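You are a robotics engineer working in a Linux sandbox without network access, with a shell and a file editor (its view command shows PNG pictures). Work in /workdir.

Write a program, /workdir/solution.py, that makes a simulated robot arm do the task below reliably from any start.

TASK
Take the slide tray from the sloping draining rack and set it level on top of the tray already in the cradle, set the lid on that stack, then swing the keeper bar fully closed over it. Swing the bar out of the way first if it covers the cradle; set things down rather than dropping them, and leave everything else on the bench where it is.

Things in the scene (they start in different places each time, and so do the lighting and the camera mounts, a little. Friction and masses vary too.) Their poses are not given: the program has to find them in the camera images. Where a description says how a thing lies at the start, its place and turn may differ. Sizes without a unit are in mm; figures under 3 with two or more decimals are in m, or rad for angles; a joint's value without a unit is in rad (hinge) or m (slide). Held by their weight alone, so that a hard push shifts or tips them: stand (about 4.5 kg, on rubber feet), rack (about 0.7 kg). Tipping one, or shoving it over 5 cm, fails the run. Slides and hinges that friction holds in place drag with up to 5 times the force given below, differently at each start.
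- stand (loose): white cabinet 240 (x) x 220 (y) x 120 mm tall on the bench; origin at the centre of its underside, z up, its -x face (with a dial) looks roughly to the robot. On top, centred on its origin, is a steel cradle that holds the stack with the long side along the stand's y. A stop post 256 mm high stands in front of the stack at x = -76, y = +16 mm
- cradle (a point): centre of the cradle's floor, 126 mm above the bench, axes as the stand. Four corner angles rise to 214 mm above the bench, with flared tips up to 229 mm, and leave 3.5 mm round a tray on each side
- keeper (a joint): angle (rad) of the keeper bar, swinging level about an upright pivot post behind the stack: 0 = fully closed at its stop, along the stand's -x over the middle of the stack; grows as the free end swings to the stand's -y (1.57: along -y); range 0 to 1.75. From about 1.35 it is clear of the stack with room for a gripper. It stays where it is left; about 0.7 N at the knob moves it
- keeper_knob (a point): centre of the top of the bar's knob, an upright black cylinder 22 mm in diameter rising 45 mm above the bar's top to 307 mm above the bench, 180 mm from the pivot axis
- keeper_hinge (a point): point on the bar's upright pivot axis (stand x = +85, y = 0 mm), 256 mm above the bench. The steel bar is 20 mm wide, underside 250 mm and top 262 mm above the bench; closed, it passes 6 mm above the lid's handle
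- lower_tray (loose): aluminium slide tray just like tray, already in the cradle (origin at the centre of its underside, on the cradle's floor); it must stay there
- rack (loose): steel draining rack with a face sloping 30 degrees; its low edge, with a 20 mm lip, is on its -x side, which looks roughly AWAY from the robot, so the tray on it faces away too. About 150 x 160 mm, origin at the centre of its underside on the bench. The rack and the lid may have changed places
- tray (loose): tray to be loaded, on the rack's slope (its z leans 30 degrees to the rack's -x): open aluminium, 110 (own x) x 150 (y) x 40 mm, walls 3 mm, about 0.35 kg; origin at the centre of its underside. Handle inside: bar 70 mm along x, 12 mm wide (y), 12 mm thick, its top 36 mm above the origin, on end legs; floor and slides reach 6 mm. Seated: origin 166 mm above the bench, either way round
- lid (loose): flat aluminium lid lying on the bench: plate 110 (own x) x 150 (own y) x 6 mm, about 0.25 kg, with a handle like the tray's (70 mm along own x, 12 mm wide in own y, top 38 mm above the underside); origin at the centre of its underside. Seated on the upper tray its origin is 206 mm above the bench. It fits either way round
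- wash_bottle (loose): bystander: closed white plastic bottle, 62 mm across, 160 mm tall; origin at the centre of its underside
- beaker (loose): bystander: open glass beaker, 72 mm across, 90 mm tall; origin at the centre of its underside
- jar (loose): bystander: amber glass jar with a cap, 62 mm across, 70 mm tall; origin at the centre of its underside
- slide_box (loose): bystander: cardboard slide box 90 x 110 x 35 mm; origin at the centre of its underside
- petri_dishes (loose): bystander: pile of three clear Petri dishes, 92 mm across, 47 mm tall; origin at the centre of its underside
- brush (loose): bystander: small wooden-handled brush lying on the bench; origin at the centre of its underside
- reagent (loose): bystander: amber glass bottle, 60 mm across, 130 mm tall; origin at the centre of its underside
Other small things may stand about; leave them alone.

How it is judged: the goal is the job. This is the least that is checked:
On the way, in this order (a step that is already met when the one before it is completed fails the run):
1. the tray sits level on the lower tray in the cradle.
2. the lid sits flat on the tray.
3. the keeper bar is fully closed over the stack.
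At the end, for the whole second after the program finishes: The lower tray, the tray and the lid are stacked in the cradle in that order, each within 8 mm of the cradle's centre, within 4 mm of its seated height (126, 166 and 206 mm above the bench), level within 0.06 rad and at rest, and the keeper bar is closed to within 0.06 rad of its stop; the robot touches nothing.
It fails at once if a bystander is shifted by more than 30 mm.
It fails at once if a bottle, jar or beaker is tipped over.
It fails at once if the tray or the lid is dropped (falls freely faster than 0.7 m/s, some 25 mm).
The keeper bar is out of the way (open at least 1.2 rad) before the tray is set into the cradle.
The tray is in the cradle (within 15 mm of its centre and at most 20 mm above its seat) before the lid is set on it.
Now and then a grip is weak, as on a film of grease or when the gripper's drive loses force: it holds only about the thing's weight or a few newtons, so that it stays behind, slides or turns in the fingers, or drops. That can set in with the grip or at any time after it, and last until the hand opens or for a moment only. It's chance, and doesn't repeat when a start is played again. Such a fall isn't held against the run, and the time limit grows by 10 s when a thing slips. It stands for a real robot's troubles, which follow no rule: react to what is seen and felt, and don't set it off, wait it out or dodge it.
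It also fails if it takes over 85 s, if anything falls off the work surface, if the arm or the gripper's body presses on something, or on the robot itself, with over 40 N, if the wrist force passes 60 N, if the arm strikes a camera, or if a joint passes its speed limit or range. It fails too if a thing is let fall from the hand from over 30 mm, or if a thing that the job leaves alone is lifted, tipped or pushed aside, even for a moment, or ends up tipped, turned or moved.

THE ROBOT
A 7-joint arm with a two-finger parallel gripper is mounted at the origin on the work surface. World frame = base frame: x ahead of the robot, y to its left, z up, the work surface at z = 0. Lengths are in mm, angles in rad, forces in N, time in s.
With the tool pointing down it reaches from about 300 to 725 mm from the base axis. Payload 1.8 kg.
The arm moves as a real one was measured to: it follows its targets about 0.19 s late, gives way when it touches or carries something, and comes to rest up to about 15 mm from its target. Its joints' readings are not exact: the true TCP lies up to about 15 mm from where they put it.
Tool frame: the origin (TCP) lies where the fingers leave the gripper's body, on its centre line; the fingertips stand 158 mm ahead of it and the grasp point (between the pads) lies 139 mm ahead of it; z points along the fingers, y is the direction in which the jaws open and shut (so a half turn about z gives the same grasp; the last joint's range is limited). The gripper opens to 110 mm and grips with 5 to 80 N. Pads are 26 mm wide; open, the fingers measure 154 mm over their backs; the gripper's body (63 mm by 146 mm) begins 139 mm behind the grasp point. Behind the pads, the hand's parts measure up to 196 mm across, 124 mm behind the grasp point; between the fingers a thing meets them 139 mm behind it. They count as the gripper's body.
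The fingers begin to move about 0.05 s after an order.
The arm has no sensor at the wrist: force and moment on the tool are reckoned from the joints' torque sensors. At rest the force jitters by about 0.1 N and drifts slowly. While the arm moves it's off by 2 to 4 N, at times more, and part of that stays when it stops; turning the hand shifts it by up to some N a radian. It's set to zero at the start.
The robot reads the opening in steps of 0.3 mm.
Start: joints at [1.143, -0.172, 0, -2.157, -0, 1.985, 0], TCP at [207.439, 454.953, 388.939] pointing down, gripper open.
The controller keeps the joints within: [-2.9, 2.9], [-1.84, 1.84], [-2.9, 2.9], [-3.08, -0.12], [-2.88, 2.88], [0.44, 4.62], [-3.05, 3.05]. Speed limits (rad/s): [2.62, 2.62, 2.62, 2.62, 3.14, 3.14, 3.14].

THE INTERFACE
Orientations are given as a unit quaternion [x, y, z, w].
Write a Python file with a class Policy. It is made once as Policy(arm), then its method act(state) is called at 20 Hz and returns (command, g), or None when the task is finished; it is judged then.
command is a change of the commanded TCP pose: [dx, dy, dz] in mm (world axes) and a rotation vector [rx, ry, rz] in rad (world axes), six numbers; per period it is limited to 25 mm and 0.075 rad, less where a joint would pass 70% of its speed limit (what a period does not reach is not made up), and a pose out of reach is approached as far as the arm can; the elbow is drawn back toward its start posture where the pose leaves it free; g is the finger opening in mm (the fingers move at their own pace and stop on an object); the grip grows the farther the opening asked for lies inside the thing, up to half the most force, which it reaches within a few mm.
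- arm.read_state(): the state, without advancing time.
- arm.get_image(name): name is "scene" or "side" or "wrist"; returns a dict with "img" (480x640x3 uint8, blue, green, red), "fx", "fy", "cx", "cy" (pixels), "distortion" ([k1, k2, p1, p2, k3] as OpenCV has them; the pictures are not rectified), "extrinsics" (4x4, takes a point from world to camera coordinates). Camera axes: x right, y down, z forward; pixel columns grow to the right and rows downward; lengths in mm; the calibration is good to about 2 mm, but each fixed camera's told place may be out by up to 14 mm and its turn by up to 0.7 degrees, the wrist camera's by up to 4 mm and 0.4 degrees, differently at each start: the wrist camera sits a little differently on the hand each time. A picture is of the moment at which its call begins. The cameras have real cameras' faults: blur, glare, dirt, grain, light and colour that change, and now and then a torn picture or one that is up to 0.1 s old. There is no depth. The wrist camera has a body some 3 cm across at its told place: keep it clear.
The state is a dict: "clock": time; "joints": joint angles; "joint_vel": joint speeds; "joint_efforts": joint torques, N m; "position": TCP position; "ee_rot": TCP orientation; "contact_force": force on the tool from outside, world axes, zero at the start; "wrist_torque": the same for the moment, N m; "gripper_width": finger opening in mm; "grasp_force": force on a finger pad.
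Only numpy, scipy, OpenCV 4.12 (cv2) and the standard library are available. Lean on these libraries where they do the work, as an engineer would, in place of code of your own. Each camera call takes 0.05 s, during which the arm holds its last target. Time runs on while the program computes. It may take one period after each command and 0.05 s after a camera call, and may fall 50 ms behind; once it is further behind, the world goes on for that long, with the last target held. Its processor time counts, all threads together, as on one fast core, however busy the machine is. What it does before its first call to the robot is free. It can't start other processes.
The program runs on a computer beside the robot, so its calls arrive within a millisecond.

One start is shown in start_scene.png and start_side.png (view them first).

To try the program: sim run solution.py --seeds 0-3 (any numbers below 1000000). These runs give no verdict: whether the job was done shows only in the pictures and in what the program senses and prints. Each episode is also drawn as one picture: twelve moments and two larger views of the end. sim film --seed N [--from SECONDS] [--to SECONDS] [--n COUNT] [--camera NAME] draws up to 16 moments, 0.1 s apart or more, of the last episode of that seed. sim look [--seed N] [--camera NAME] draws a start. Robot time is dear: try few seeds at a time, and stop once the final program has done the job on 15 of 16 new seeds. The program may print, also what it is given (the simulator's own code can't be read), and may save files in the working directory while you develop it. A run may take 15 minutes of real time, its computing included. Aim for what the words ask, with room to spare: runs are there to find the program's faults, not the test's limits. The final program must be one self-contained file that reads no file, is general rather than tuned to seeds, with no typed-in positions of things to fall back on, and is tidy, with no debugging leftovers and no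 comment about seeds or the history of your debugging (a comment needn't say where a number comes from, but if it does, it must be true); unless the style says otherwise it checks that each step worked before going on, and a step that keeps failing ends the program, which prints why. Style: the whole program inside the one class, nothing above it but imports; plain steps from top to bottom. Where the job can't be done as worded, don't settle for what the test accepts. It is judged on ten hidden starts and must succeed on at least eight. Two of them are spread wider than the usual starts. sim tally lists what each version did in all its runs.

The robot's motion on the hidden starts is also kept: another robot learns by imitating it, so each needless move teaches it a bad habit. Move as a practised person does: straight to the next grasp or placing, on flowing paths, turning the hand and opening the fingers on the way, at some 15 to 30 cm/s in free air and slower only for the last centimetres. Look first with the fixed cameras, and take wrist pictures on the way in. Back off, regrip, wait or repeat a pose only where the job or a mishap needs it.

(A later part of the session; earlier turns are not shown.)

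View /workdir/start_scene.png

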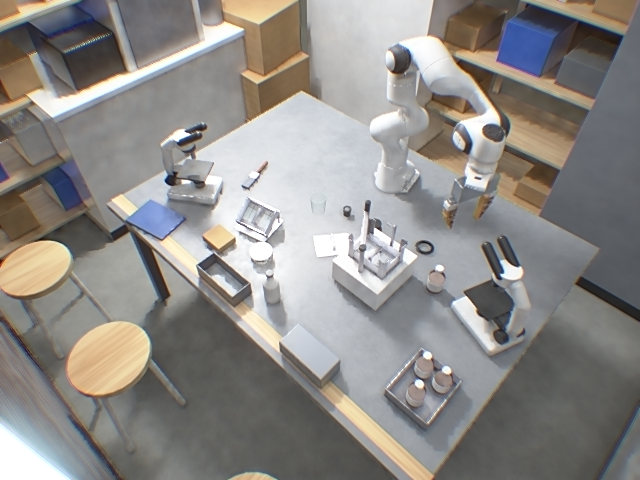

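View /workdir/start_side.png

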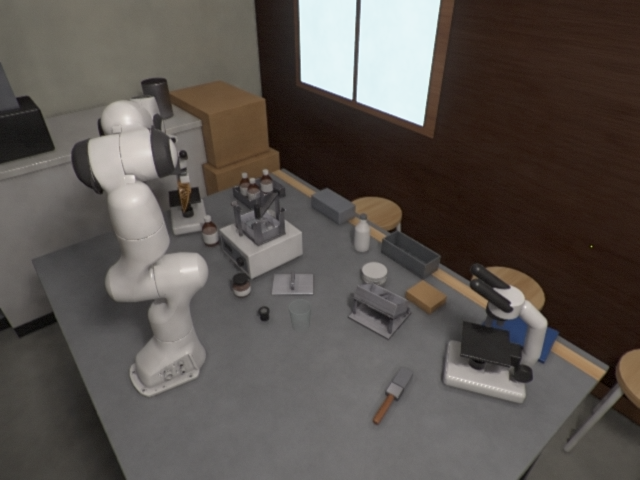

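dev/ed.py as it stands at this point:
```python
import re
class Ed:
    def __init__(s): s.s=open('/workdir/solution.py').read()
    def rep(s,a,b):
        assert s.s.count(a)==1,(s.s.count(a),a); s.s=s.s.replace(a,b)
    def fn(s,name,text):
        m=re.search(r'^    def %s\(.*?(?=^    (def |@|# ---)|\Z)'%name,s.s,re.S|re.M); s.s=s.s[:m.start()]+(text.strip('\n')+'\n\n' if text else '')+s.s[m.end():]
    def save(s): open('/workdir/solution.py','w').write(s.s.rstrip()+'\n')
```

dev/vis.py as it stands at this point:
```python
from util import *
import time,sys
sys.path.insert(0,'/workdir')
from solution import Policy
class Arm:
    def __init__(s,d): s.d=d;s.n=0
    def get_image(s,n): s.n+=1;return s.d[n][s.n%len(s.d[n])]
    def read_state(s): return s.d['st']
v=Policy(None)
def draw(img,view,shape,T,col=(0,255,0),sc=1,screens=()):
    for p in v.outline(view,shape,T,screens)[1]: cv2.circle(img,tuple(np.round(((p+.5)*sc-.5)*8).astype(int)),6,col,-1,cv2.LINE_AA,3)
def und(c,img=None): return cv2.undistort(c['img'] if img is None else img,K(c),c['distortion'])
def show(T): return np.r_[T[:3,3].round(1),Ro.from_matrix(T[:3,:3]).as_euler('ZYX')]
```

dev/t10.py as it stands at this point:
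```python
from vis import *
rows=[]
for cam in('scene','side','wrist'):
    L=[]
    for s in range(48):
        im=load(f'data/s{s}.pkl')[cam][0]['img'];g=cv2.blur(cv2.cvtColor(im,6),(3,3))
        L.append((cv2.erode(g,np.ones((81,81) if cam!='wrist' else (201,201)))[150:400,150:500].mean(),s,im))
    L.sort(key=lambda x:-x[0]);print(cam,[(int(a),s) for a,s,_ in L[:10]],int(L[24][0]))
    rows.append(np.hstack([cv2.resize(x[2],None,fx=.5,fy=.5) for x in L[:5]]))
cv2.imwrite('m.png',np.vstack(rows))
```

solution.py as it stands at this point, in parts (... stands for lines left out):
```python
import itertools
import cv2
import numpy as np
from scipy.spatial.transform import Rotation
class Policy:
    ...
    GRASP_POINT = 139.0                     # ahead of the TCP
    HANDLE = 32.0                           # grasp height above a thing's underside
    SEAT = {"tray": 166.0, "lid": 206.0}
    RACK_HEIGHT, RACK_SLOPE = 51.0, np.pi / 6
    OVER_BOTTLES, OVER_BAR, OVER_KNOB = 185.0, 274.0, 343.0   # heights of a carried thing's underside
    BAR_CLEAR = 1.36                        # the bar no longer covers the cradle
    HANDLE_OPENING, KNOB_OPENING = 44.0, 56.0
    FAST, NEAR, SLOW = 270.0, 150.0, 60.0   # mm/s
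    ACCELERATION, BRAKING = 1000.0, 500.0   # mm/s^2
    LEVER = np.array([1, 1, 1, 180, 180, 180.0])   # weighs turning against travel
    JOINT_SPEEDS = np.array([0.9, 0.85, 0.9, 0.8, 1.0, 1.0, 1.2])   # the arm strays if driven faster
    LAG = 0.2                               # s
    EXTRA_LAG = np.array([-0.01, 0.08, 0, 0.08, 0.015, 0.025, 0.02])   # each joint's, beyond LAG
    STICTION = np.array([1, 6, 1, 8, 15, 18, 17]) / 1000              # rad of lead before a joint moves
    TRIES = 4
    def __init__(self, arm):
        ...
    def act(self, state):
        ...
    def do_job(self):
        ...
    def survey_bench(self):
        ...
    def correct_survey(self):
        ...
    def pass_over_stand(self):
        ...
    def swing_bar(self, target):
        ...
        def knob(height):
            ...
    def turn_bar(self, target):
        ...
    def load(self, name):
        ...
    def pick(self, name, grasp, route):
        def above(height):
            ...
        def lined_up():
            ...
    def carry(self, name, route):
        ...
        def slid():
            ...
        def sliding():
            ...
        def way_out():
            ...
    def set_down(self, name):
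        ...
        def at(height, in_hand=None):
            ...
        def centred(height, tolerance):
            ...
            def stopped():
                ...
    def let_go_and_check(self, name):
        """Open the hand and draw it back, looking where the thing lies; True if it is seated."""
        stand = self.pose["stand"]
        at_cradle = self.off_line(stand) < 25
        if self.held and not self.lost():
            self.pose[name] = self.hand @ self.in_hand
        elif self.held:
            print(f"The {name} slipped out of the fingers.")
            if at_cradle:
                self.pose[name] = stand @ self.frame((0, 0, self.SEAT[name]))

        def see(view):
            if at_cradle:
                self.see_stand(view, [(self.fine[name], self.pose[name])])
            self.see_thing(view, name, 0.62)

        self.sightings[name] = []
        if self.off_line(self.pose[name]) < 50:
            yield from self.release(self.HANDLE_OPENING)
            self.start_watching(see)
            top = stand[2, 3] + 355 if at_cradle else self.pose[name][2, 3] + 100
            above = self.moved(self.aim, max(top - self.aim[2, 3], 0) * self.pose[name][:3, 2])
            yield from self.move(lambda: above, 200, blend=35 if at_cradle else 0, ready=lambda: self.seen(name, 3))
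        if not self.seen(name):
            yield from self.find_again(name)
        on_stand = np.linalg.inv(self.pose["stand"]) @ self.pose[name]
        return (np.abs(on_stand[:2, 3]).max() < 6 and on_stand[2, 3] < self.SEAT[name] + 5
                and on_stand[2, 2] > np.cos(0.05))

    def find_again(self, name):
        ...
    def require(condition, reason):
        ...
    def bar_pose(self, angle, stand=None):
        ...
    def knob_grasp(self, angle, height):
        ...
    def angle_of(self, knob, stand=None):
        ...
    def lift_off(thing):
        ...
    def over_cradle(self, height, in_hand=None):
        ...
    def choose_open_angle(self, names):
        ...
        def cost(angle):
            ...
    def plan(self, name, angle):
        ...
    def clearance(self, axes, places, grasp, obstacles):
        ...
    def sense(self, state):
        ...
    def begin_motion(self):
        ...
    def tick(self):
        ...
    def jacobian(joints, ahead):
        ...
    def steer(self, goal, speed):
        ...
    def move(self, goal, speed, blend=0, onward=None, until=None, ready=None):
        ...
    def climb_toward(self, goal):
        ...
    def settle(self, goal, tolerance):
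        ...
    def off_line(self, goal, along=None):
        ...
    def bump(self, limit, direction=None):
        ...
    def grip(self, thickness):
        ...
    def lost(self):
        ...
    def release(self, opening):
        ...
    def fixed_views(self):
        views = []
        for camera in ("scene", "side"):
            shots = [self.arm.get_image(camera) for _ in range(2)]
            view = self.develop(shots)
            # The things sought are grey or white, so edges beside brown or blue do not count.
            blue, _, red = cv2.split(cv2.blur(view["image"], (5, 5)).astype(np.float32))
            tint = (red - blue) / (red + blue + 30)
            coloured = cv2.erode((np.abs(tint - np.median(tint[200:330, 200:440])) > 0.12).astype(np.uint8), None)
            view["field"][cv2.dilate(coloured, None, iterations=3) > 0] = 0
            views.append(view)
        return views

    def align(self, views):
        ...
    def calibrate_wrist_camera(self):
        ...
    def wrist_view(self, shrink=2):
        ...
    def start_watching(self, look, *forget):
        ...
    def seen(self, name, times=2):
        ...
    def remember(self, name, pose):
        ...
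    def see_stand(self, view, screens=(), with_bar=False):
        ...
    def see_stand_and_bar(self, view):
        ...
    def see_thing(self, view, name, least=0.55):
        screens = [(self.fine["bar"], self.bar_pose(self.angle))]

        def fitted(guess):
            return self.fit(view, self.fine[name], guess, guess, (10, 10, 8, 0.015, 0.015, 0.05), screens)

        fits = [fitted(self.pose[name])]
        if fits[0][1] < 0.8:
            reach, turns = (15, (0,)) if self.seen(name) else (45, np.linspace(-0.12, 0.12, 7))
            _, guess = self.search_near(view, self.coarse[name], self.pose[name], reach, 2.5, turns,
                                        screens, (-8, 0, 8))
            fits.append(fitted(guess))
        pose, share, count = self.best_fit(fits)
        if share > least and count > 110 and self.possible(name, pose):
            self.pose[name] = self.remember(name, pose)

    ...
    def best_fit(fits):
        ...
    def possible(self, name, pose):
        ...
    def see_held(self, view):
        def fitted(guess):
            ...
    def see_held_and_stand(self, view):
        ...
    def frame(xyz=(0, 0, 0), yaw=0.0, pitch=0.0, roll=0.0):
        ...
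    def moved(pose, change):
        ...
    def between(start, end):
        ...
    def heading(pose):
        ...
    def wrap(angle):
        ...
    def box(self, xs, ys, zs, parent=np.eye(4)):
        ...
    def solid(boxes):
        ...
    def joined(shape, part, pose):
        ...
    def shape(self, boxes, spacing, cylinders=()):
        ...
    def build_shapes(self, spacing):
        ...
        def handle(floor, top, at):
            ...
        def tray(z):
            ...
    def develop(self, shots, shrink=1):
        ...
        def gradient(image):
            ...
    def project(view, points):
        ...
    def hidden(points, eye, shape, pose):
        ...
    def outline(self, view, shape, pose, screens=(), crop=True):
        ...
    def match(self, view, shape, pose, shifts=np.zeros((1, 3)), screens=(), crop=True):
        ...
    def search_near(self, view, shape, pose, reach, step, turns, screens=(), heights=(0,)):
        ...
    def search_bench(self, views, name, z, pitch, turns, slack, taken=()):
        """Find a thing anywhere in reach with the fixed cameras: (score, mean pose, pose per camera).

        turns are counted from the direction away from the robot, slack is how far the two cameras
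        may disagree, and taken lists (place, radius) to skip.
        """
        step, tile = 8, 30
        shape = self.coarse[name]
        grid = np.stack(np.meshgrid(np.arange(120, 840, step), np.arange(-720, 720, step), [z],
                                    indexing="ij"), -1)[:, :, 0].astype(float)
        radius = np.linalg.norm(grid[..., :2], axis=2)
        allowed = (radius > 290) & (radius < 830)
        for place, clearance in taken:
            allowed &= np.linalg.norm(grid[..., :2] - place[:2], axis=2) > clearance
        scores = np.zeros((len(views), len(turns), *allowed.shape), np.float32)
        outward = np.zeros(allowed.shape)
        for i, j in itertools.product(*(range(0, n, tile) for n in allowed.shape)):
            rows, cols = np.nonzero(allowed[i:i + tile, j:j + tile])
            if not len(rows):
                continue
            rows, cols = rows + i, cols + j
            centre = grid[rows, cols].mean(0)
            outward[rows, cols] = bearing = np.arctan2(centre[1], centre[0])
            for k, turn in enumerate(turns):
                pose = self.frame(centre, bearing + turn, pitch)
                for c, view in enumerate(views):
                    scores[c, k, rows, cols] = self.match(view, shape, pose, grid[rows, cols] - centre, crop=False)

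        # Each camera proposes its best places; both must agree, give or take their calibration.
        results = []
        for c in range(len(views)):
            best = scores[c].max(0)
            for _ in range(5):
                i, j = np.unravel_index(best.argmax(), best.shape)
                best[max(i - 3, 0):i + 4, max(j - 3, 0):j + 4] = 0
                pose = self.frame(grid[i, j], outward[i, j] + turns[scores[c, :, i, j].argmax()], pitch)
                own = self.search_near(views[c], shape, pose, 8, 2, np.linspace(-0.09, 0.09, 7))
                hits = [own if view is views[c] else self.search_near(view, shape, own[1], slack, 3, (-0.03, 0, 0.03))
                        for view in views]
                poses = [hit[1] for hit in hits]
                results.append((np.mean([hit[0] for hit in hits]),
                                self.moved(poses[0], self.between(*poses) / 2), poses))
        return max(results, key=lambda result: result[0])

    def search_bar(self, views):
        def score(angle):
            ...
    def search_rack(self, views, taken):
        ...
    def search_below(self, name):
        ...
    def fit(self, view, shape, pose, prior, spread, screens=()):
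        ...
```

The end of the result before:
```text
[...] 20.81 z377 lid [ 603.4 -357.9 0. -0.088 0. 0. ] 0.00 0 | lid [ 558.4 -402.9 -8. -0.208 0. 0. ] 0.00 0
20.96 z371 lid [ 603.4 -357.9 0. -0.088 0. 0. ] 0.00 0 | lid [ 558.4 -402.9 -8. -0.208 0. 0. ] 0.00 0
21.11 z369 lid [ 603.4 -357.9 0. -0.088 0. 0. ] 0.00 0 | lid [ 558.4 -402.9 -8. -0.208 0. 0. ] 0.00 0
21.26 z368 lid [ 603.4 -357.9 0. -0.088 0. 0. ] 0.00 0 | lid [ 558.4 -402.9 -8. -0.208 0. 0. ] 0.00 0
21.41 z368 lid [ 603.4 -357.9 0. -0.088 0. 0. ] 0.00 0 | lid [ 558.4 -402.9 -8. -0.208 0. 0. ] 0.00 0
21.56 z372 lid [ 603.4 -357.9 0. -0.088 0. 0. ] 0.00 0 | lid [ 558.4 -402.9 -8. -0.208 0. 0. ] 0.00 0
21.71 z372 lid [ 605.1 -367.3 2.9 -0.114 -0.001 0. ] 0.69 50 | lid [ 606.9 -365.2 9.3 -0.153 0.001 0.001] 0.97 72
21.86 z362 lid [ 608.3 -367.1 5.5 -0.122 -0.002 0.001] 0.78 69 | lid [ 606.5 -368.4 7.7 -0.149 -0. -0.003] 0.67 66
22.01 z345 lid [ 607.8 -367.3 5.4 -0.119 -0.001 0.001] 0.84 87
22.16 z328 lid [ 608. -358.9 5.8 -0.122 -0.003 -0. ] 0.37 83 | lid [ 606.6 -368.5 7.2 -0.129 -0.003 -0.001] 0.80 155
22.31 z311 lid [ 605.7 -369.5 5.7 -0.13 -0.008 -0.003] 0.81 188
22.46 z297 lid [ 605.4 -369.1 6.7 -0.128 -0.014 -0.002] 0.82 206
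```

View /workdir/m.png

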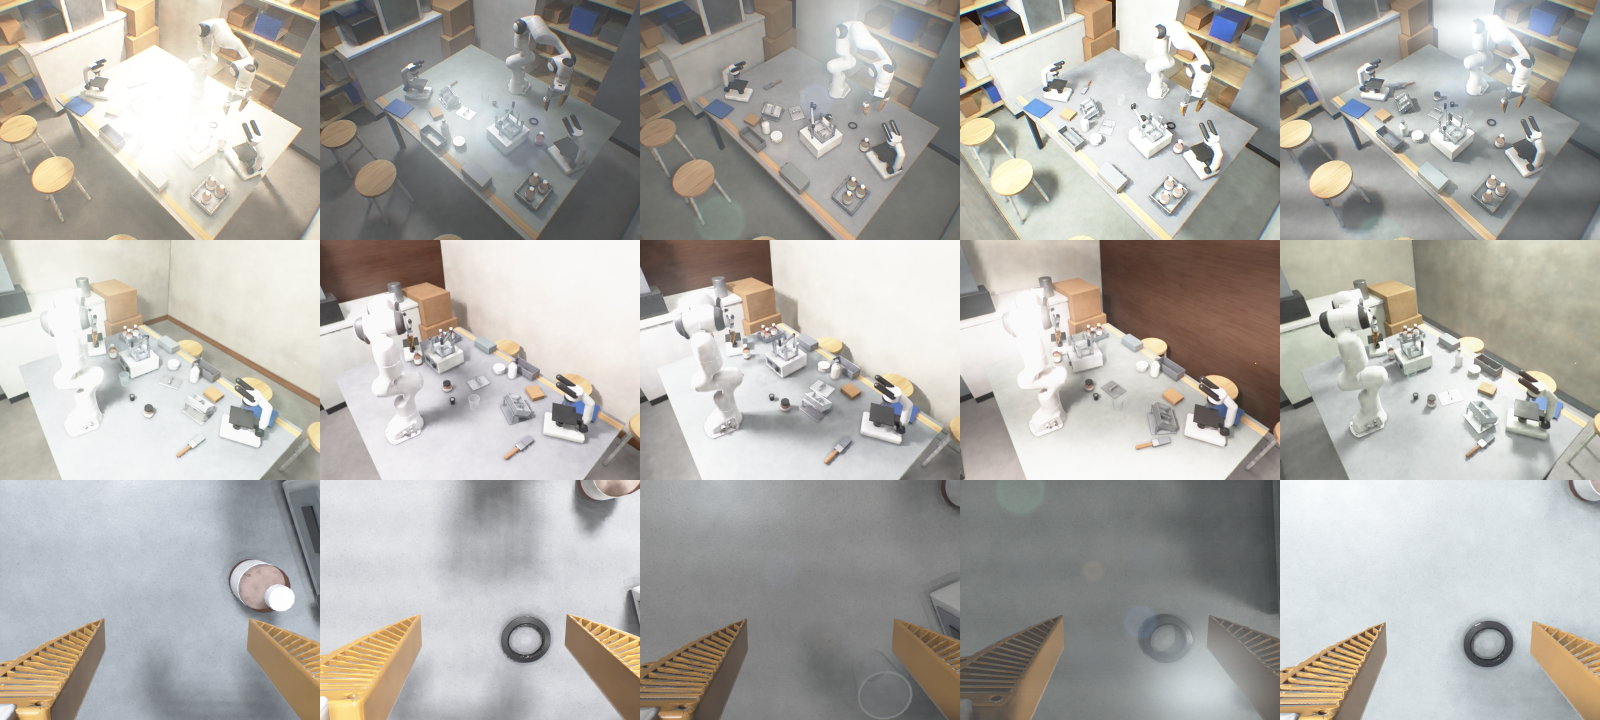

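```bash
cd /workdir && export OMP_NUM_THREADS=1; cat dev/rep.py | head -40; cat dev/wrap.txt
```

```text
from vis import *
def run(s):
    f=open(f'/workdir/data/r{s}.pkl','rb');I=[];S=[]
    try:
        while 1: a,b,m=pickle.load(f);I+=a;S+=b
    except EOFError: pass
    return I,S,m
def viewof(c,m):
    c=dict(c,img=cv2.imdecode(c['img'],1));v.arm=Arm({'wrist':[c]});v.mount_error=m;v.hand=c['hand'];v.width=c['width'];return v.wrist_view()
if __name__=='__main__':
    I,S,m=run(sys.argv[1]);mode=sys.argv[2];a=[float(x) for x in sys.argv[3:]]
    if mode=='st':
        last=None
        for i,s in enumerate(S):
            if (a and a[0]<=s['clock']<=a[1]) or (not a and s['where']!=last):
                e=v.between(s['aim'],s['hand'])
                print(f"{s['clock']:.2f} {s['where']:42s}",s['hand'][:3,3].round(1),'e',e[:3].round(1),e[3:].round(3),'F',s['contact_force'].round(1),round(s['gripper_width'],1),round(s['grasp_force']))
            last=s['where']
    if mode=='fit':
        for c in I:
            if a and not a[0]<=c['t']<=a[1]: continue
            o=[]
            for n,T,q,k in c['fits']:
                if n==c['held']: T=np.linalg.inv(c['hand'])@T;n='held'
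                o.append(f"{n} {show(T) if n!='bar' else show(T)[3].round(3)} {q:.2f} {k}")
            print(f"{c['t']:.2f} z{c['hand'][2,3]:.0f}",' '.join(' | '.join(o).split()))
    if mode=='im':
        out=[]
        for t in a:
            c=min((c for c in I if c['cam']=='wrist'),key=lambda c:abs(c['t']-t));w=viewof(c,m);im=w['image'].copy()
            for (n,T,q,k),col in zip(c['fits'],[(0,255,0),(0,0,255),(255,0,0)]):
                scr=[(v.fine[c['held']],c['hand']@c['in_hand'])] if c['held'] and n!=c['held'] else []
                if n in v.fine: draw(im,w,v.fine[n],T,col,screens=scr)
            cv2.putText(im,f"{c['t']:.2f}",(5,20),0,.7,(0,0,255),2);out.append(im)
        while len(out)%3: out.append(0*im)
        cv2.imwrite('m.png',np.vstack([np.hstack(out[k:k+3]) for k in range(0,len(out),3)]))
    if mode=='track':
        A=np.array([s['aim'][:3,3] for s in S]);H=np.array([s['hand'][:3,3] for s in S]);t=np.array([s.get('now',s['clock']) for s in S])
        off=[]
        for i in range(len(S)):


import pickle, time as _t, traceback
_Base=Policy
class _Arm:
    def __init__(s,a,p): s.a=a;s.p=p
    def read_state(s): return s.a.read_state()
    def get_image(s,n):
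        c=s.a.get_image(n);p=s.p
        p.L['img'].append(dict(c,img=cv2.imencode('.jpg',c['img'],[1,96])[1],cam=n,t=p.now,hand=p.hand,width=p.width,held=p.held,in_hand=p.in_hand,pose=dict(p.pose),angle=p.angle,stack=list(p.stacked),fits=[]))
        return c
class Policy(_Base):
    def __init__(s,arm):
        s.L={'img':[],'st':[]};super().__init__(_Arm(arm,s))
    def fit(s,view,shape,*a,**k):
        r=super().fit(view,shape,*a,**k)
        s.L['img'][-1]['fits'].append((next((k for k,x in s.fine.items() if x is shape),'stand' if len(shape['half']) else 'fingers'),*r));return r
    def where(s):
        g=s.steps;o=[]
        while g is not None and g.gi_frame is not None: o.append(f'{g.gi_code.co_name}:{g.gi_frame.f_lineno}');g=g.gi_yieldfrom
        return ' '.join(x for x in o[1:] if x.split(':')[0] not in('tick','move'))
    def act(s,st):
        try: r=super().act(st)
        except Exception: print(traceback.format_exc());r=None
        s.L['st'].append(dict(st,hand=s.hand,now=s.now,senses=np.copy(getattr(s,"senses",0)),aim=getattr(s,'aim',s.hand),trim=np.copy(getattr(s,'trim',0)),where=s.where(),cmd=r))
        if not hasattr(s,'fn'): s.fn='data/run_%d.pkl'%_t.time_ns();print(s.fn);s.k=[0,0];s.f=open(s.fn,'wb')
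        pickle.dump((s.L['img'][s.k[0]:],s.L['st'][s.k[1]:],s.mount_error),s.f);s.f.flush();s.k=[len(s.L['img']),len(s.L['st'])]
        return r
```

```bash
cd /workdir && export OMP_NUM_THREADS=1; cat > dev/t11.py <<'E'
from rep import *
for sd in sys.argv[1:]:
  I,S,m=run(sd)
  for n in('tray','lid'):
    out=[];last=None
    for c in I:
      if c['cam']!='wrist' : continue
      if c['held']==n: last=np.linalg.inv(c['pose']['stand'])@c['hand']@c['in_hand'];out=[];continue
      a=[f for f in c['fits'] if f[0]=='stand'];b=[f for f in c['fits'] if f[0]==n]
      if a and b: b=max(b,key=lambda f:f[2]);out.append((np.linalg.inv(a[0][1])@b[1],a[0][2],b[2]))
    f=lambda T:'%4.1f %4.1f %4.1f %3d %3d'%(T[0,3],T[1,3],T[2,3]-v.SEAT[n],1000*T[0,2],1000*T[1,2])
    if last is not None: print(sd,n,f(last),'||',' | '.join(f(T)+' %.2f %.2f'%(p,q) for T,p,q in out[:5]))
E
python3 dev/t11.py 0 2 6 8 13 14 15 7 9 10 11 1 3 4 100 101 200
```

```text
0 tray  1.4  1.4  1.4  21  -3 ||  0.8  1.6 -0.5  31  -3 0.74 0.57 | -0.3  1.6 -0.5  11   6 0.69 0.77 | -0.4  1.8 -0.5   7  10 0.65 0.74 | -0.3  1.8 -1.9   7   5 0.75 0.73 |  0.3  1.5 -1.0   0   9 0.79 0.76
0 lid  1.5 -0.3 -3.0   4  11 || 
2 tray  0.1 -0.0 -1.5 -12   0 ||  1.4  0.1 -0.8 -20   2 0.76 0.84 |  1.3 -0.2 -1.0 -14  -1 0.78 0.81 |  1.2 -0.9 -0.2 -16   2 0.84 0.78 |  0.5 -0.7  2.4  -6   8 0.85 0.80 |  1.9 -0.2 -1.7 -19   9 0.82 0.84
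2 lid -0.1 -0.5 -1.5   1   0 ||  0.8  0.9 -2.0   7  -8 0.83 0.87 |  0.7  1.0 -2.4  11 -10 0.82 0.84 |  0.5  1.0 -3.3   5 -11 0.79 0.87 |  0.5  1.2 -3.8   5  -4 0.78 0.86
6 tray  3.4  1.6  0.8  -2  -6 ||  3.2  2.0  1.0   4  -2 0.58 0.84 |  3.4  1.6 -0.9   2  -1 0.69 0.85 |  3.2  2.6  0.5   9  -4 0.69 0.71 |  3.1  2.6  1.3  10   0 0.74 0.78 |  3.1  2.3  1.2  12   0 0.74 0.81
6 lid  0.8  0.2 -5.7  -4  -1 || 
8 tray  2.6  0.7 -0.3 -17  -2 ||  3.2  0.8 -0.6 -12   0 0.67 0.81 |  2.9  0.9  0.7  -8   0 0.64 0.83 |  2.9  1.0 -0.6  -5  -3 0.71 0.81 |  3.1  1.3 -0.4  -9  -4 0.77 0.85 |  3.2  1.3  0.0  -9  -7 0.78 0.78
8 lid  1.2  0.1 -3.4  28  -1 || 
13 tray -0.6 -0.4 -5.0  16  13 || -0.0  0.9 -1.2   2   1 0.77 0.81 |  0.1  1.0 -1.4  -2  -1 0.77 0.84 | -0.1  1.0 -0.8   0  -1 0.66 0.78 |  0.1  1.2 -1.0   2   2 0.72 0.83 |  0.0  1.3 -0.3  -1   4 0.73 0.79
13 lid  1.7 -0.1 -5.1 -17  -9 || 
14 tray  1.0  0.0 -1.5  -3   4 ||  1.5  0.4 -1.5  -4   0 0.77 0.78 |  1.4  0.8  0.2  -7  -3 0.68 0.65 |  1.4  0.4 -1.1   2  -2 0.82 0.80 |  1.6  0.4 -0.8   2   0 0.84 0.76 |  1.6  0.2 -0.2   3  -3 0.82 0.73
14 lid -0.3  0.7  0.1  12   7 ||  1.4  0.4 -1.0   7  -8 0.80 0.81 |  1.3  0.2 -1.3   7 -11 0.83 0.80 |  2.0  0.3 -1.9   7 -14 0.83 0.75 |  2.3  0.2 -2.1   5 -11 0.81 0.80
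15 tray  1.8 -0.1 -1.2 -17  -3 ||  1.5 -0.5 -0.6  -9  -7 0.73 0.79 |  1.4 -0.5 -0.3  -5 -12 0.67 0.81 |  1.3 -0.1 -1.1  -1 -13 0.77 0.80 |  1.5 -0.2 -0.6  -4 -10 0.80 0.76 |  1.8 -0.0 -0.5  -3  -9 0.78 0.78
15 lid  1.9  0.4 -3.0  -9  11 || 
7 tray  0.6 -0.3 -0.8  -7   7 ||  0.9  0.1 -1.0  -1   9 0.73 0.87 |  0.7  0.0 -1.2   2   6 0.75 0.86 |  0.5  0.2 -1.3   7   5 0.75 0.87 |  0.7  0.3 -1.1   3   9 0.73 0.88 |  0.9  0.3 -1.9   4  11 0.79 0.84
7 lid  1.7  3.9  3.1   6 -15 || 
9 tray -1.0 -0.4  0.6   1  -6 || -0.5 -0.1  0.4   0  -6 0.67 0.73 | -0.6 -0.1 -0.1  -1  -2 0.71 0.69 | -1.0  0.2 -1.8 -10   0 0.62 0.71 | -0.8  0.3 -2.3 -11   1 0.65 0.70 | -0.4  0.3 -1.4 -13   1 0.72 0.73
9 lid  0.0 -0.8 -2.5 -12  -3 || 
10 tray  0.9 -0.8 -0.5   5   7 ||  1.0 -0.3 -0.5   4  11 0.67 0.70 |  1.0 -0.4 -0.9   0  12 0.62 0.72 |  0.9 -0.6 -2.7  -3  12 0.65 0.69 |  1.3 -0.7 -2.2  -3  16 0.70 0.68 |  2.3 -0.6 -0.8 -23  16 0.76 0.76
10 lid  0.3 -1.3 -3.1   4   7 || 
11 tray  1.2  2.1  0.9   0   2 ||  2.6  3.2 -0.7  -4   3 0.68 0.86 |  2.3  3.1 -0.7  -4   2 0.67 0.81 |  2.3  3.1 -0.8   1   2 0.67 0.74 |  2.3  3.7 -0.5   0   9 0.71 0.82 |  2.7  3.2 -1.1   3   5 0.71 0.82
11 lid  0.8 -8.2 88.5   9   9 || 
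1 tray  0.1  0.7 -0.8  14 -11 ||  1.7  0.4  0.4   2   2 0.58 0.82 |  1.7  0.8  0.3   4   9 0.63 0.79 |  1.4  0.7 -0.6   3   9 0.69 0.74 |  1.6  0.5 -0.5   0   7 0.73 0.78 |  1.9  0.1 -1.0   0   9 0.78 0.85
1 lid  0.6 -0.3 -0.7   2   5 || 
3 tray  0.3  1.7 -0.7   0   6 ||  0.7  2.1 -1.1   4   7 0.76 0.87 |  0.6  1.9 -1.0   5   8 0.76 0.86 |  0.6  2.0 -2.2   6   8 0.69 0.84 |  1.0  2.2 -3.0   4  11 0.73 0.80 |  1.2  2.5 -3.4   3  12 0.81 0.80
3 lid  1.0 -0.4  0.7   1  -2 || 
4 tray -0.8 -2.9  2.0   4   8 ||  0.4 -2.1 -0.2  -2   9 0.74 0.68 |  0.7 -2.1 -0.2  -7   9 0.76 0.72 |  1.2 -2.5 -0.7 -16  11 0.69 0.70 | -1.0 -3.8 -4.5  -5  14 0.64 0.70 |  1.3 -2.5 -0.0 -17   0 0.69 0.73
4 lid  0.6  0.1 -0.0  14  -2 || 
100 tray  0.5  2.1  1.1  -1   5 ||  1.5  2.6  0.4  -5  12 0.74 0.79 |  1.5  2.5  0.8  -1  14 0.74 0.82 |  1.1  2.6 -0.4   0  16 0.78 0.76 |  0.5  2.9  2.8   5  22 0.75 0.70 |  1.6  3.0 -2.5  -1  14 0.75 0.76
100 lid -0.5 -1.4 -1.5   7   0 || -0.6 -1.2 -2.8  11  15 0.79 0.89 | -0.6 -0.9 -2.3   5  17 0.69 0.91 | -0.8 -1.2 -4.0   3  15 0.76 0.92 | -0.8 -1.2 -4.3   9  18 0.80 0.92
101 tray  1.7  0.7  1.1  -3  -2 ||  2.7  1.1  0.9  -4  -2 0.63 0.81 |  2.6  1.2  1.3   2  -2 0.69 0.78 |  2.6  1.2  0.2  -2   0 0.71 0.80 |  2.8  1.2 -1.0  -4  -4 0.71 0.84 |  3.1  1.2 -0.3  -7  -3 0.78 0.82
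101 lid  0.8  0.4  0.6   0   0 ||  1.4  0.3 -0.6  11  13 0.78 0.90 |  1.3 -0.1 -0.6  16   2 0.78 0.87 |  1.2 -0.2 -2.6   8   0 0.82 0.84 |  1.8 -0.3 -1.5   3  -2 0.69 0.87
200 tray  0.5  2.2 -2.0  -8   2 ||  1.1  2.3 -2.1 -12   5 0.70 0.79 |  0.9  2.3 -2.1  -8   4 0.65 0.78 |  0.7  2.4 -1.3  -3   7 0.72 0.77 |  1.2  2.6 -3.0  -7   8 0.75 0.86 |  1.4  2.4 -2.4 -10  -1 0.75 0.82
200 lid  0.7  0.5  0.0  -5  -8 ||  1.6  1.0  1.0  -1 -38 0.79 0.79 |  1.0  1.1 -0.0   3 -43 0.70 0.71 | -0.3 -0.1 -4.9   3 -22 0.76 0.78 |  0.3 -0.2 -5.1   3 -19 0.79 0.80
```

```bash
cd /workdir && export OMP_NUM_THREADS=1 && cp solution.py dev/sol_v10.py && python3 - <<'E'
import sys; sys.path.insert(0,'dev')
from ed import *
e=Ed()
e.rep('''        def see(view):
            if at_cradle:
                self.see_stand(view, [(self.fine[name], self.pose[name])])
            self.see_thing(view, name, 0.62)

        self.sightings[name] = []
''','''        def see(view):
            base = self.see_stand(view, [(self.fine[name], self.pose[name])]) if at_cradle else None
            thing = self.see_thing(view, name, 0.62)
            if base is not None and thing is not None:
                on_stand.append(np.linalg.inv(base) @ thing)

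        self.sightings[name], on_stand = [], []
''')
e.rep('''        on_stand = np.linalg.inv(self.pose["stand"]) @ self.pose[name]
        return (np.abs(on_stand[:2, 3]).max() < 6 and on_stand[2, 3] < self.SEAT[name] + 5
                and on_stand[2, 2] > np.cos(0.05))
''','''        on_stand.append(np.linalg.inv(self.pose["stand"]) @ self.pose[name])
        up, place = np.median(on_stand, 0)[:3, 2:].T
        return np.abs(place[:2]).max() < 6 and place[2] < self.SEAT[name] + 4 and np.hypot(*up[:2]) < 0.055
''')
e.rep('''        if share > least and count > 110 and self.possible(name, pose):
            self.pose[name] = self.remember(name, pose)
''','''        if share < least or count < 110 or not self.possible(name, pose):
            return None
        self.pose[name] = self.remember(name, pose)
        return pose
''')
e.rep('''            views.append(view)
''','''            # Glare washes a picture out where nothing dark is left in it.
            veil = cv2.blur(cv2.erode(np.minimum(blue, red), np.ones((41, 41))), (21, 21))
            view["clarity"] = np.clip((235 - veil) / 60, 0.02, 1)
            views.append(view)
''')
e.rep('''        # Each camera proposes its best places; both must agree, give or take their calibration.
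''','''        # Each camera proposes its best places; the other, unless dazzled, must agree give or take its calibration.
''')
e.rep('''                poses = [hit[1] for hit in hits]
                results.append((np.mean([hit[0] for hit in hits]),
                                self.moved(poses[0], self.between(*poses) / 2), poses))
        return max(results, key=lambda result: result[0])
''','''                marks, poses = zip(*hits)
                trust = [self.clarity(view, shape, own[1]) for view in views]
                mean = self.moved(poses[0], self.between(*poses) * trust[1] / sum(trust))
                poses = [self.moved(mean, self.between(mean, one) * share) for one, share in zip(poses, trust)]
                results.append((np.dot(marks, trust) / (0.9 * sum(trust) + 0.2), mean, poses))
        return max(results, key=lambda result: result[0])

    def clarity(self, view, shape, pose):
        """How free of glare the picture is where the shape would appear, from near 0 to 1."""
        cols, rows = np.clip(self.outline(view, shape, pose, crop=False)[1], 0, (639, 479)).astype(int).T
        return view["clarity"][rows, cols].mean()
''')
e.save()
E
cat > dev/t12.py <<'E'
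from vis import *
from multiprocessing import Pool
import copy
def sv(d):
    v.arm=Arm(d);v.sense(d['st']);res=[]
    v.search_bench=lambda *a:(res.append(Policy.search_bench(v,*a)),res[-1])[1]
    try: v.survey_bench()
    except RuntimeError as e: print(e)
    return dict(v.pose),v.angle,[round(r[0],2) for r in res[:3]]
def one(s):
    d=load(f'data/s{s}.pkl');P,a,sc=sv(d);txt=f'{s} {np.array(sc)} lid {P["lid"][:2,3].round()}';rng=np.random.default_rng(s)
    for cam in('scene','side'):
        e=copy.deepcopy(d);y,x=np.mgrid[:480,:640];cx,cy=rng.uniform(250,390),rng.uniform(200,300)
        g=np.clip(1.05*np.exp(-((x-cx)**2+(y-cy)**2)/2/rng.uniform(120,220)**2),0,1)[...,None]
        for c in e[cam]: c['img']=(255-(255-np.clip(c['img']*1.3,0,255))*(1-g)).astype(np.uint8)
        Q,b,sc=sv(e);err=[np.linalg.norm(Q[k][:3,3]-P[k][:3,3]) for k in('stand','tray','lid')]
        txt+=f' | {cam} {np.round(err)} {b-a:.2f} {np.array(sc)}'+(' BAD' if max(err)>40 or abs(b-a)>.13 else '')
    return txt
for t in Pool(4).map(one,range(48)): print(t)
E
python3 dev/t12.py
```

```text
the fixed cameras do not show the stand
0 [0.41 0.44 0.5 ] lid [ 569. -370.] | scene [9. 7. 3.] 0.00 [0.39 0.43 0.45] | side [9. 7. 4.] 0.00 [0.35 0.36 0.42]
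1 [0.35 0.38 0.46] lid [559.  36.] | scene [20. 11. 18.] 0.00 [0.28 0.35 0.34] | side [5. 7. 3.] 0.02 [0.31 0.29 0.47]
2 [0.4  0.45 0.64] lid [ 436. -272.] | scene [ 6. 13.  9.] -0.02 [0.35 0.42 0.68] | side [5. 6. 8.] 0.02 [0.36 0.4  0.47]
3 [0.37 0.5  0.63] lid [ 442. -428.] | scene [11.  3.  5.] 0.00 [0.3  0.47 0.65] | side [11.  1.  1.] 0.00 [0.34 0.42 0.56]
4 [0.37 0.49 0.54] lid [ 419. -251.] | scene [13.  9. 13.] 0.20 [0.31 0.51 0.57] BAD | side [11.  9. 15.] 0.00 [0.35 0.36 0.4 ]
5 [0.37 0.45 0.52] lid [478. -48.] | scene [2. 4. 3.] -0.04 [0.3  0.39 0.37] | side [2. 2. 2.] -0.02 [0.36 0.4  0.52]
6 [0.38 0.36 0.51] lid [ 644. -282.] | scene [ 6. 10.  5.] 0.02 [0.32 0.35 0.52] | side [8. 8. 4.] 0.00 [0.33 0.3  0.37]
7 [0.43 0.48 0.45] lid [ 468. -144.] | scene [3. 3. 4.] 0.00 [0.37 0.43 0.42] | side [4. 6. 5.] -0.02 [0.39 0.41 0.36]
8 [0.36 0.43 0.42] lid [ 517. -359.] | scene [16. 12. 11.] 0.00 [0.31 0.42 0.56] | side [ 12.   5. 457.] -0.04 [0.32 0.34 0.3 ] BAD
9 [0.37 0.4  0.53] lid [ 508. -360.] | scene [13. 13. 10.] 0.02 [0.33 0.42 0.56] | side [12. 13. 11.] 0.00 [0.33 0.31 0.4 ]
10 [0.36 0.49 0.58] lid [432. -22.] | scene [24. 10. 14.] 0.02 [0.34 0.45 0.49] | side [21.  1. 13.] -0.04 [0.31 0.47 0.56]
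11 [0.37 0.38 0.44] lid [578.  -1.] | scene [5. 7. 4.] 0.04 [0.31 0.29 0.35] | side [8. 4. 5.] 0.00 [0.35 0.33 0.42]
12 [0.38 0.46 0.56] lid [578.  43.] | scene [10.  9.  9.] 0.00 [0.35 0.39 0.45] | side [15.  1. 11.] 0.00 [0.33 0.37 0.49]
13 [0.41 0.45 0.6 ] lid [493. -76.] | scene [10.  7.  5.] 0.00 [0.35 0.4  0.57] | side [11.  4.  5.] -0.04 [0.4  0.41 0.51]
14 [0.4  0.48 0.45] lid [641.  60.] | scene [10. 20. 16.] 0.18 [0.36 0.47 0.4 ] BAD | side [ 5. 11.  7.] 0.00 [0.34 0.37 0.4 ]
15 [0.4  0.45 0.47] lid [608.  78.] | scene [12. 11.  6.] 0.00 [0.36 0.41 0.36] | side [13.  4.  7.] 0.00 [0.36 0.39 0.46]
16 [0.4  0.43 0.57] lid [ 544. -118.] | scene [ 9. 22. 16.] 0.00 [0.35 0.47 0.48] | side [ 6.  1. 13.] 0.02 [0.34 0.36 0.52]
17 [0.39 0.41 0.47] lid [ 424. -104.] | scene [17. 16. 10.] 0.30 [0.36 0.35 0.43] BAD | side [15.  9.  8.] -0.02 [0.34 0.35 0.37]
18 [0.35 0.49 0.58] lid [612.  45.] | scene [8. 8. 2.] 0.02 [0.26 0.45 0.51] | side [ 9. 10.  5.] -0.02 [0.35 0.43 0.53]
19 [0.42 0.49 0.67] lid [ 517. -166.] | scene [12.  3.  9.] 0.04 [0.34 0.45 0.64] | side [11.  3. 10.] 0.00 [0.4  0.45 0.55]
20 [0.39 0.46 0.61] lid [ 562. -377.] | scene [12. 16. 13.] -0.04 [0.31 0.35 0.65] | side [11. 15.  4.] 0.00 [0.33 0.46 0.51]
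21 [0.37 0.48 0.59] lid [ 619. -314.] | scene [7. 9. 4.] 0.00 [0.32 0.36 0.47] | side [6. 5. 2.] 0.00 [0.34 0.49 0.57]
22 [0.39 0.49 0.51] lid [537.  10.] | scene [13.  9. 11.] 0.06 [0.32 0.47 0.55] | side [ 9. 12. 12.] -0.02 [0.37 0.42 0.38]
23 [0.41 0.52 0.59] lid [576. -42.] | scene [17.  2. 12.] 0.02 [0.35 0.49 0.53] | side [18. 12. 14.] -0.04 [0.37 0.46 0.52]
24 [0.41 0.48 0.52] lid [ 584. -414.] | scene [7. 7. 2.] 0.00 [0.35 0.44 0.57] | side [8. 6. 1.] 0.00 [0.38 0.41 0.4 ]
25 [0.38 0.45 0.43] lid [ 592. -356.] | scene [9. 4. 9.] 0.00 [0.35 0.4  0.48] | side [9. 4. 2.] 0.00 [0.32 0.41 0.4 ]
26 [0.38 0.53 0.59] lid [556.  35.] | scene [ 3. 10.  4.] 0.00 [0.32 0.47 0.52] | side [ 4. 11.  6.] -0.02 [0.36 0.48 0.53]
27 [0.36 0.42 0.47] lid [610. -17.] | scene [17. 22. 19.] 0.02 [0.34 0.38 0.42] | side [20. 23. 16.] -0.04 [0.29 0.37 0.42]
28 [0.36 0.45 0.59] lid [536.  34.] | scene [20.  9. 12.] 0.00 [0.29 0.41 0.52] | side [22.  2. 11.] 0.00 [0.35 0.37 0.48]
29 [0.4  0.46 0.61] lid [448. -92.] | scene [13. 10.  9.] -0.04 [0.34 0.45 0.58] | side [15.  1. 11.] 0.00 [0.39 0.42 0.49]
30 [0.38 0.43 0.53] lid [ 616. -336.] | scene [4. 4. 7.] -0.02 [0.31 0.39 0.42] | side [4. 1. 7.] 0.00 [0.38 0.39 0.53]
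31 [0.34 0.44 0.52] lid [607. -41.] | scene [12.  6.  5.] 0.72 [0.28 0.38 0.37] BAD | side [12.  7.  8.] 0.00 [0.33 0.39 0.52]
32 [0.41 0.47 0.58] lid [ 592. -366.] | scene [16. 11. 15.] 0.04 [0.31 0.43 0.61] | side [20. 15. 20.] -0.02 [0.41 0.43 0.45]
33 [0.35 0.42 0.57] lid [452.  14.] | scene [12.  9.  6.] 0.02 [0.27 0.4  0.5 ] | side [6. 2. 7.] -0.02 [0.36 0.36 0.53]
34 [0.42 0.5  0.49] lid [ 491. -364.] | scene [4. 6. 4.] 0.02 [0.38 0.43 0.54] | side [  5.   5. 464.] 0.00 [0.37 0.47 0.33] BAD
35 [0.36 0.48 0.6 ] lid [ 454. -418.] | scene [18. 12. 10.] 0.00 [0.3  0.41 0.49] | side [1. 4. 5.] -0.02 [0.29 0.38 0.53]
36 [0.44 0.49 0.62] lid [527. -98.] | scene [ 8. 12.  8.] 0.02 [0.4  0.48 0.56] | side [10.  4. 10.] -0.02 [0.4  0.41 0.55]
37 [0.39 0.47 0.62] lid [ 516. -419.] | scene [5. 2. 1.] 0.26 [0.32 0.4  0.6 ] BAD | side [7. 4. 8.] 0.00 [0.36 0.44 0.55]
38 [0.4  0.48 0.41] lid [426. -67.] | scene [21. 18. 20.] 0.00 [0.33 0.45 0.41] | side [ 14.   4. 176.] 0.00 [0.37 0.4  0.35] BAD
39 [0.37 0.46 0.57] lid [ 509. -398.] | scene [25. 12.  2.] 0.04 [0.32 0.41 0.54] | side [13. 13.  4.] 0.00 [0.33 0.42 0.44]
40 [0.38 0.49 0.47] lid [ 620. -256.] | scene [10.  5. 14.] 0.40 [0.36 0.45 0.45] BAD | side [ 8.  7. 12.] -0.02 [0.34 0.44 0.4 ]
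41 [0.36 0.51 0.63] lid [472.  14.] | scene [4. 2. 4.] 0.12 [0.27 0.49 0.61] | side [ 1. 11.  6.] 0.02 [0.35 0.47 0.51]
42 [0.36 0.43 0.52] lid [ 434. -446.] | scene [19. 15. 19.] 0.02 [0.29 0.35 0.59] | side [17. 14. 15.] 0.02 [0.35 0.42 0.33]
43 [0.35 0.55 0.64] lid [ 605. -374.] | scene [18. 18.  8.] 0.50 [0.27 0.51 0.51] BAD | side [ 7. 11.  9.] 0.00 [0.32 0.47 0.55]
44 [0.37 0.45 0.62] lid [ 501. -340.] | scene [14. 16. 17.] -0.02 [0.32 0.43 0.65] | side [15. 13. 15.] 0.00 [0.34 0.36 0.45]
45 [0.34 0.46 0.51] lid [ 620. -146.] | scene [18. 13. 11.] 0.02 [0.3  0.45 0.5 ] | side [15. 13.  9.] 0.00 [0.3  0.37 0.41]
46 [0.38 0.43 0.57] lid [ 624. -262.] | scene [9. 7. 4.] 0.00 [0.31 0.46 0.52] | side [ 7. 12.  4.] 0.02 [0.35 0.37 0.49]
47 [0.26 0.41 0.51] lid [528.  60.] | scene [4. 6. 8.] 0.00 [0.27 0.41 0.51] | side [4. 6. 8.] 0.00 [0.13]
```

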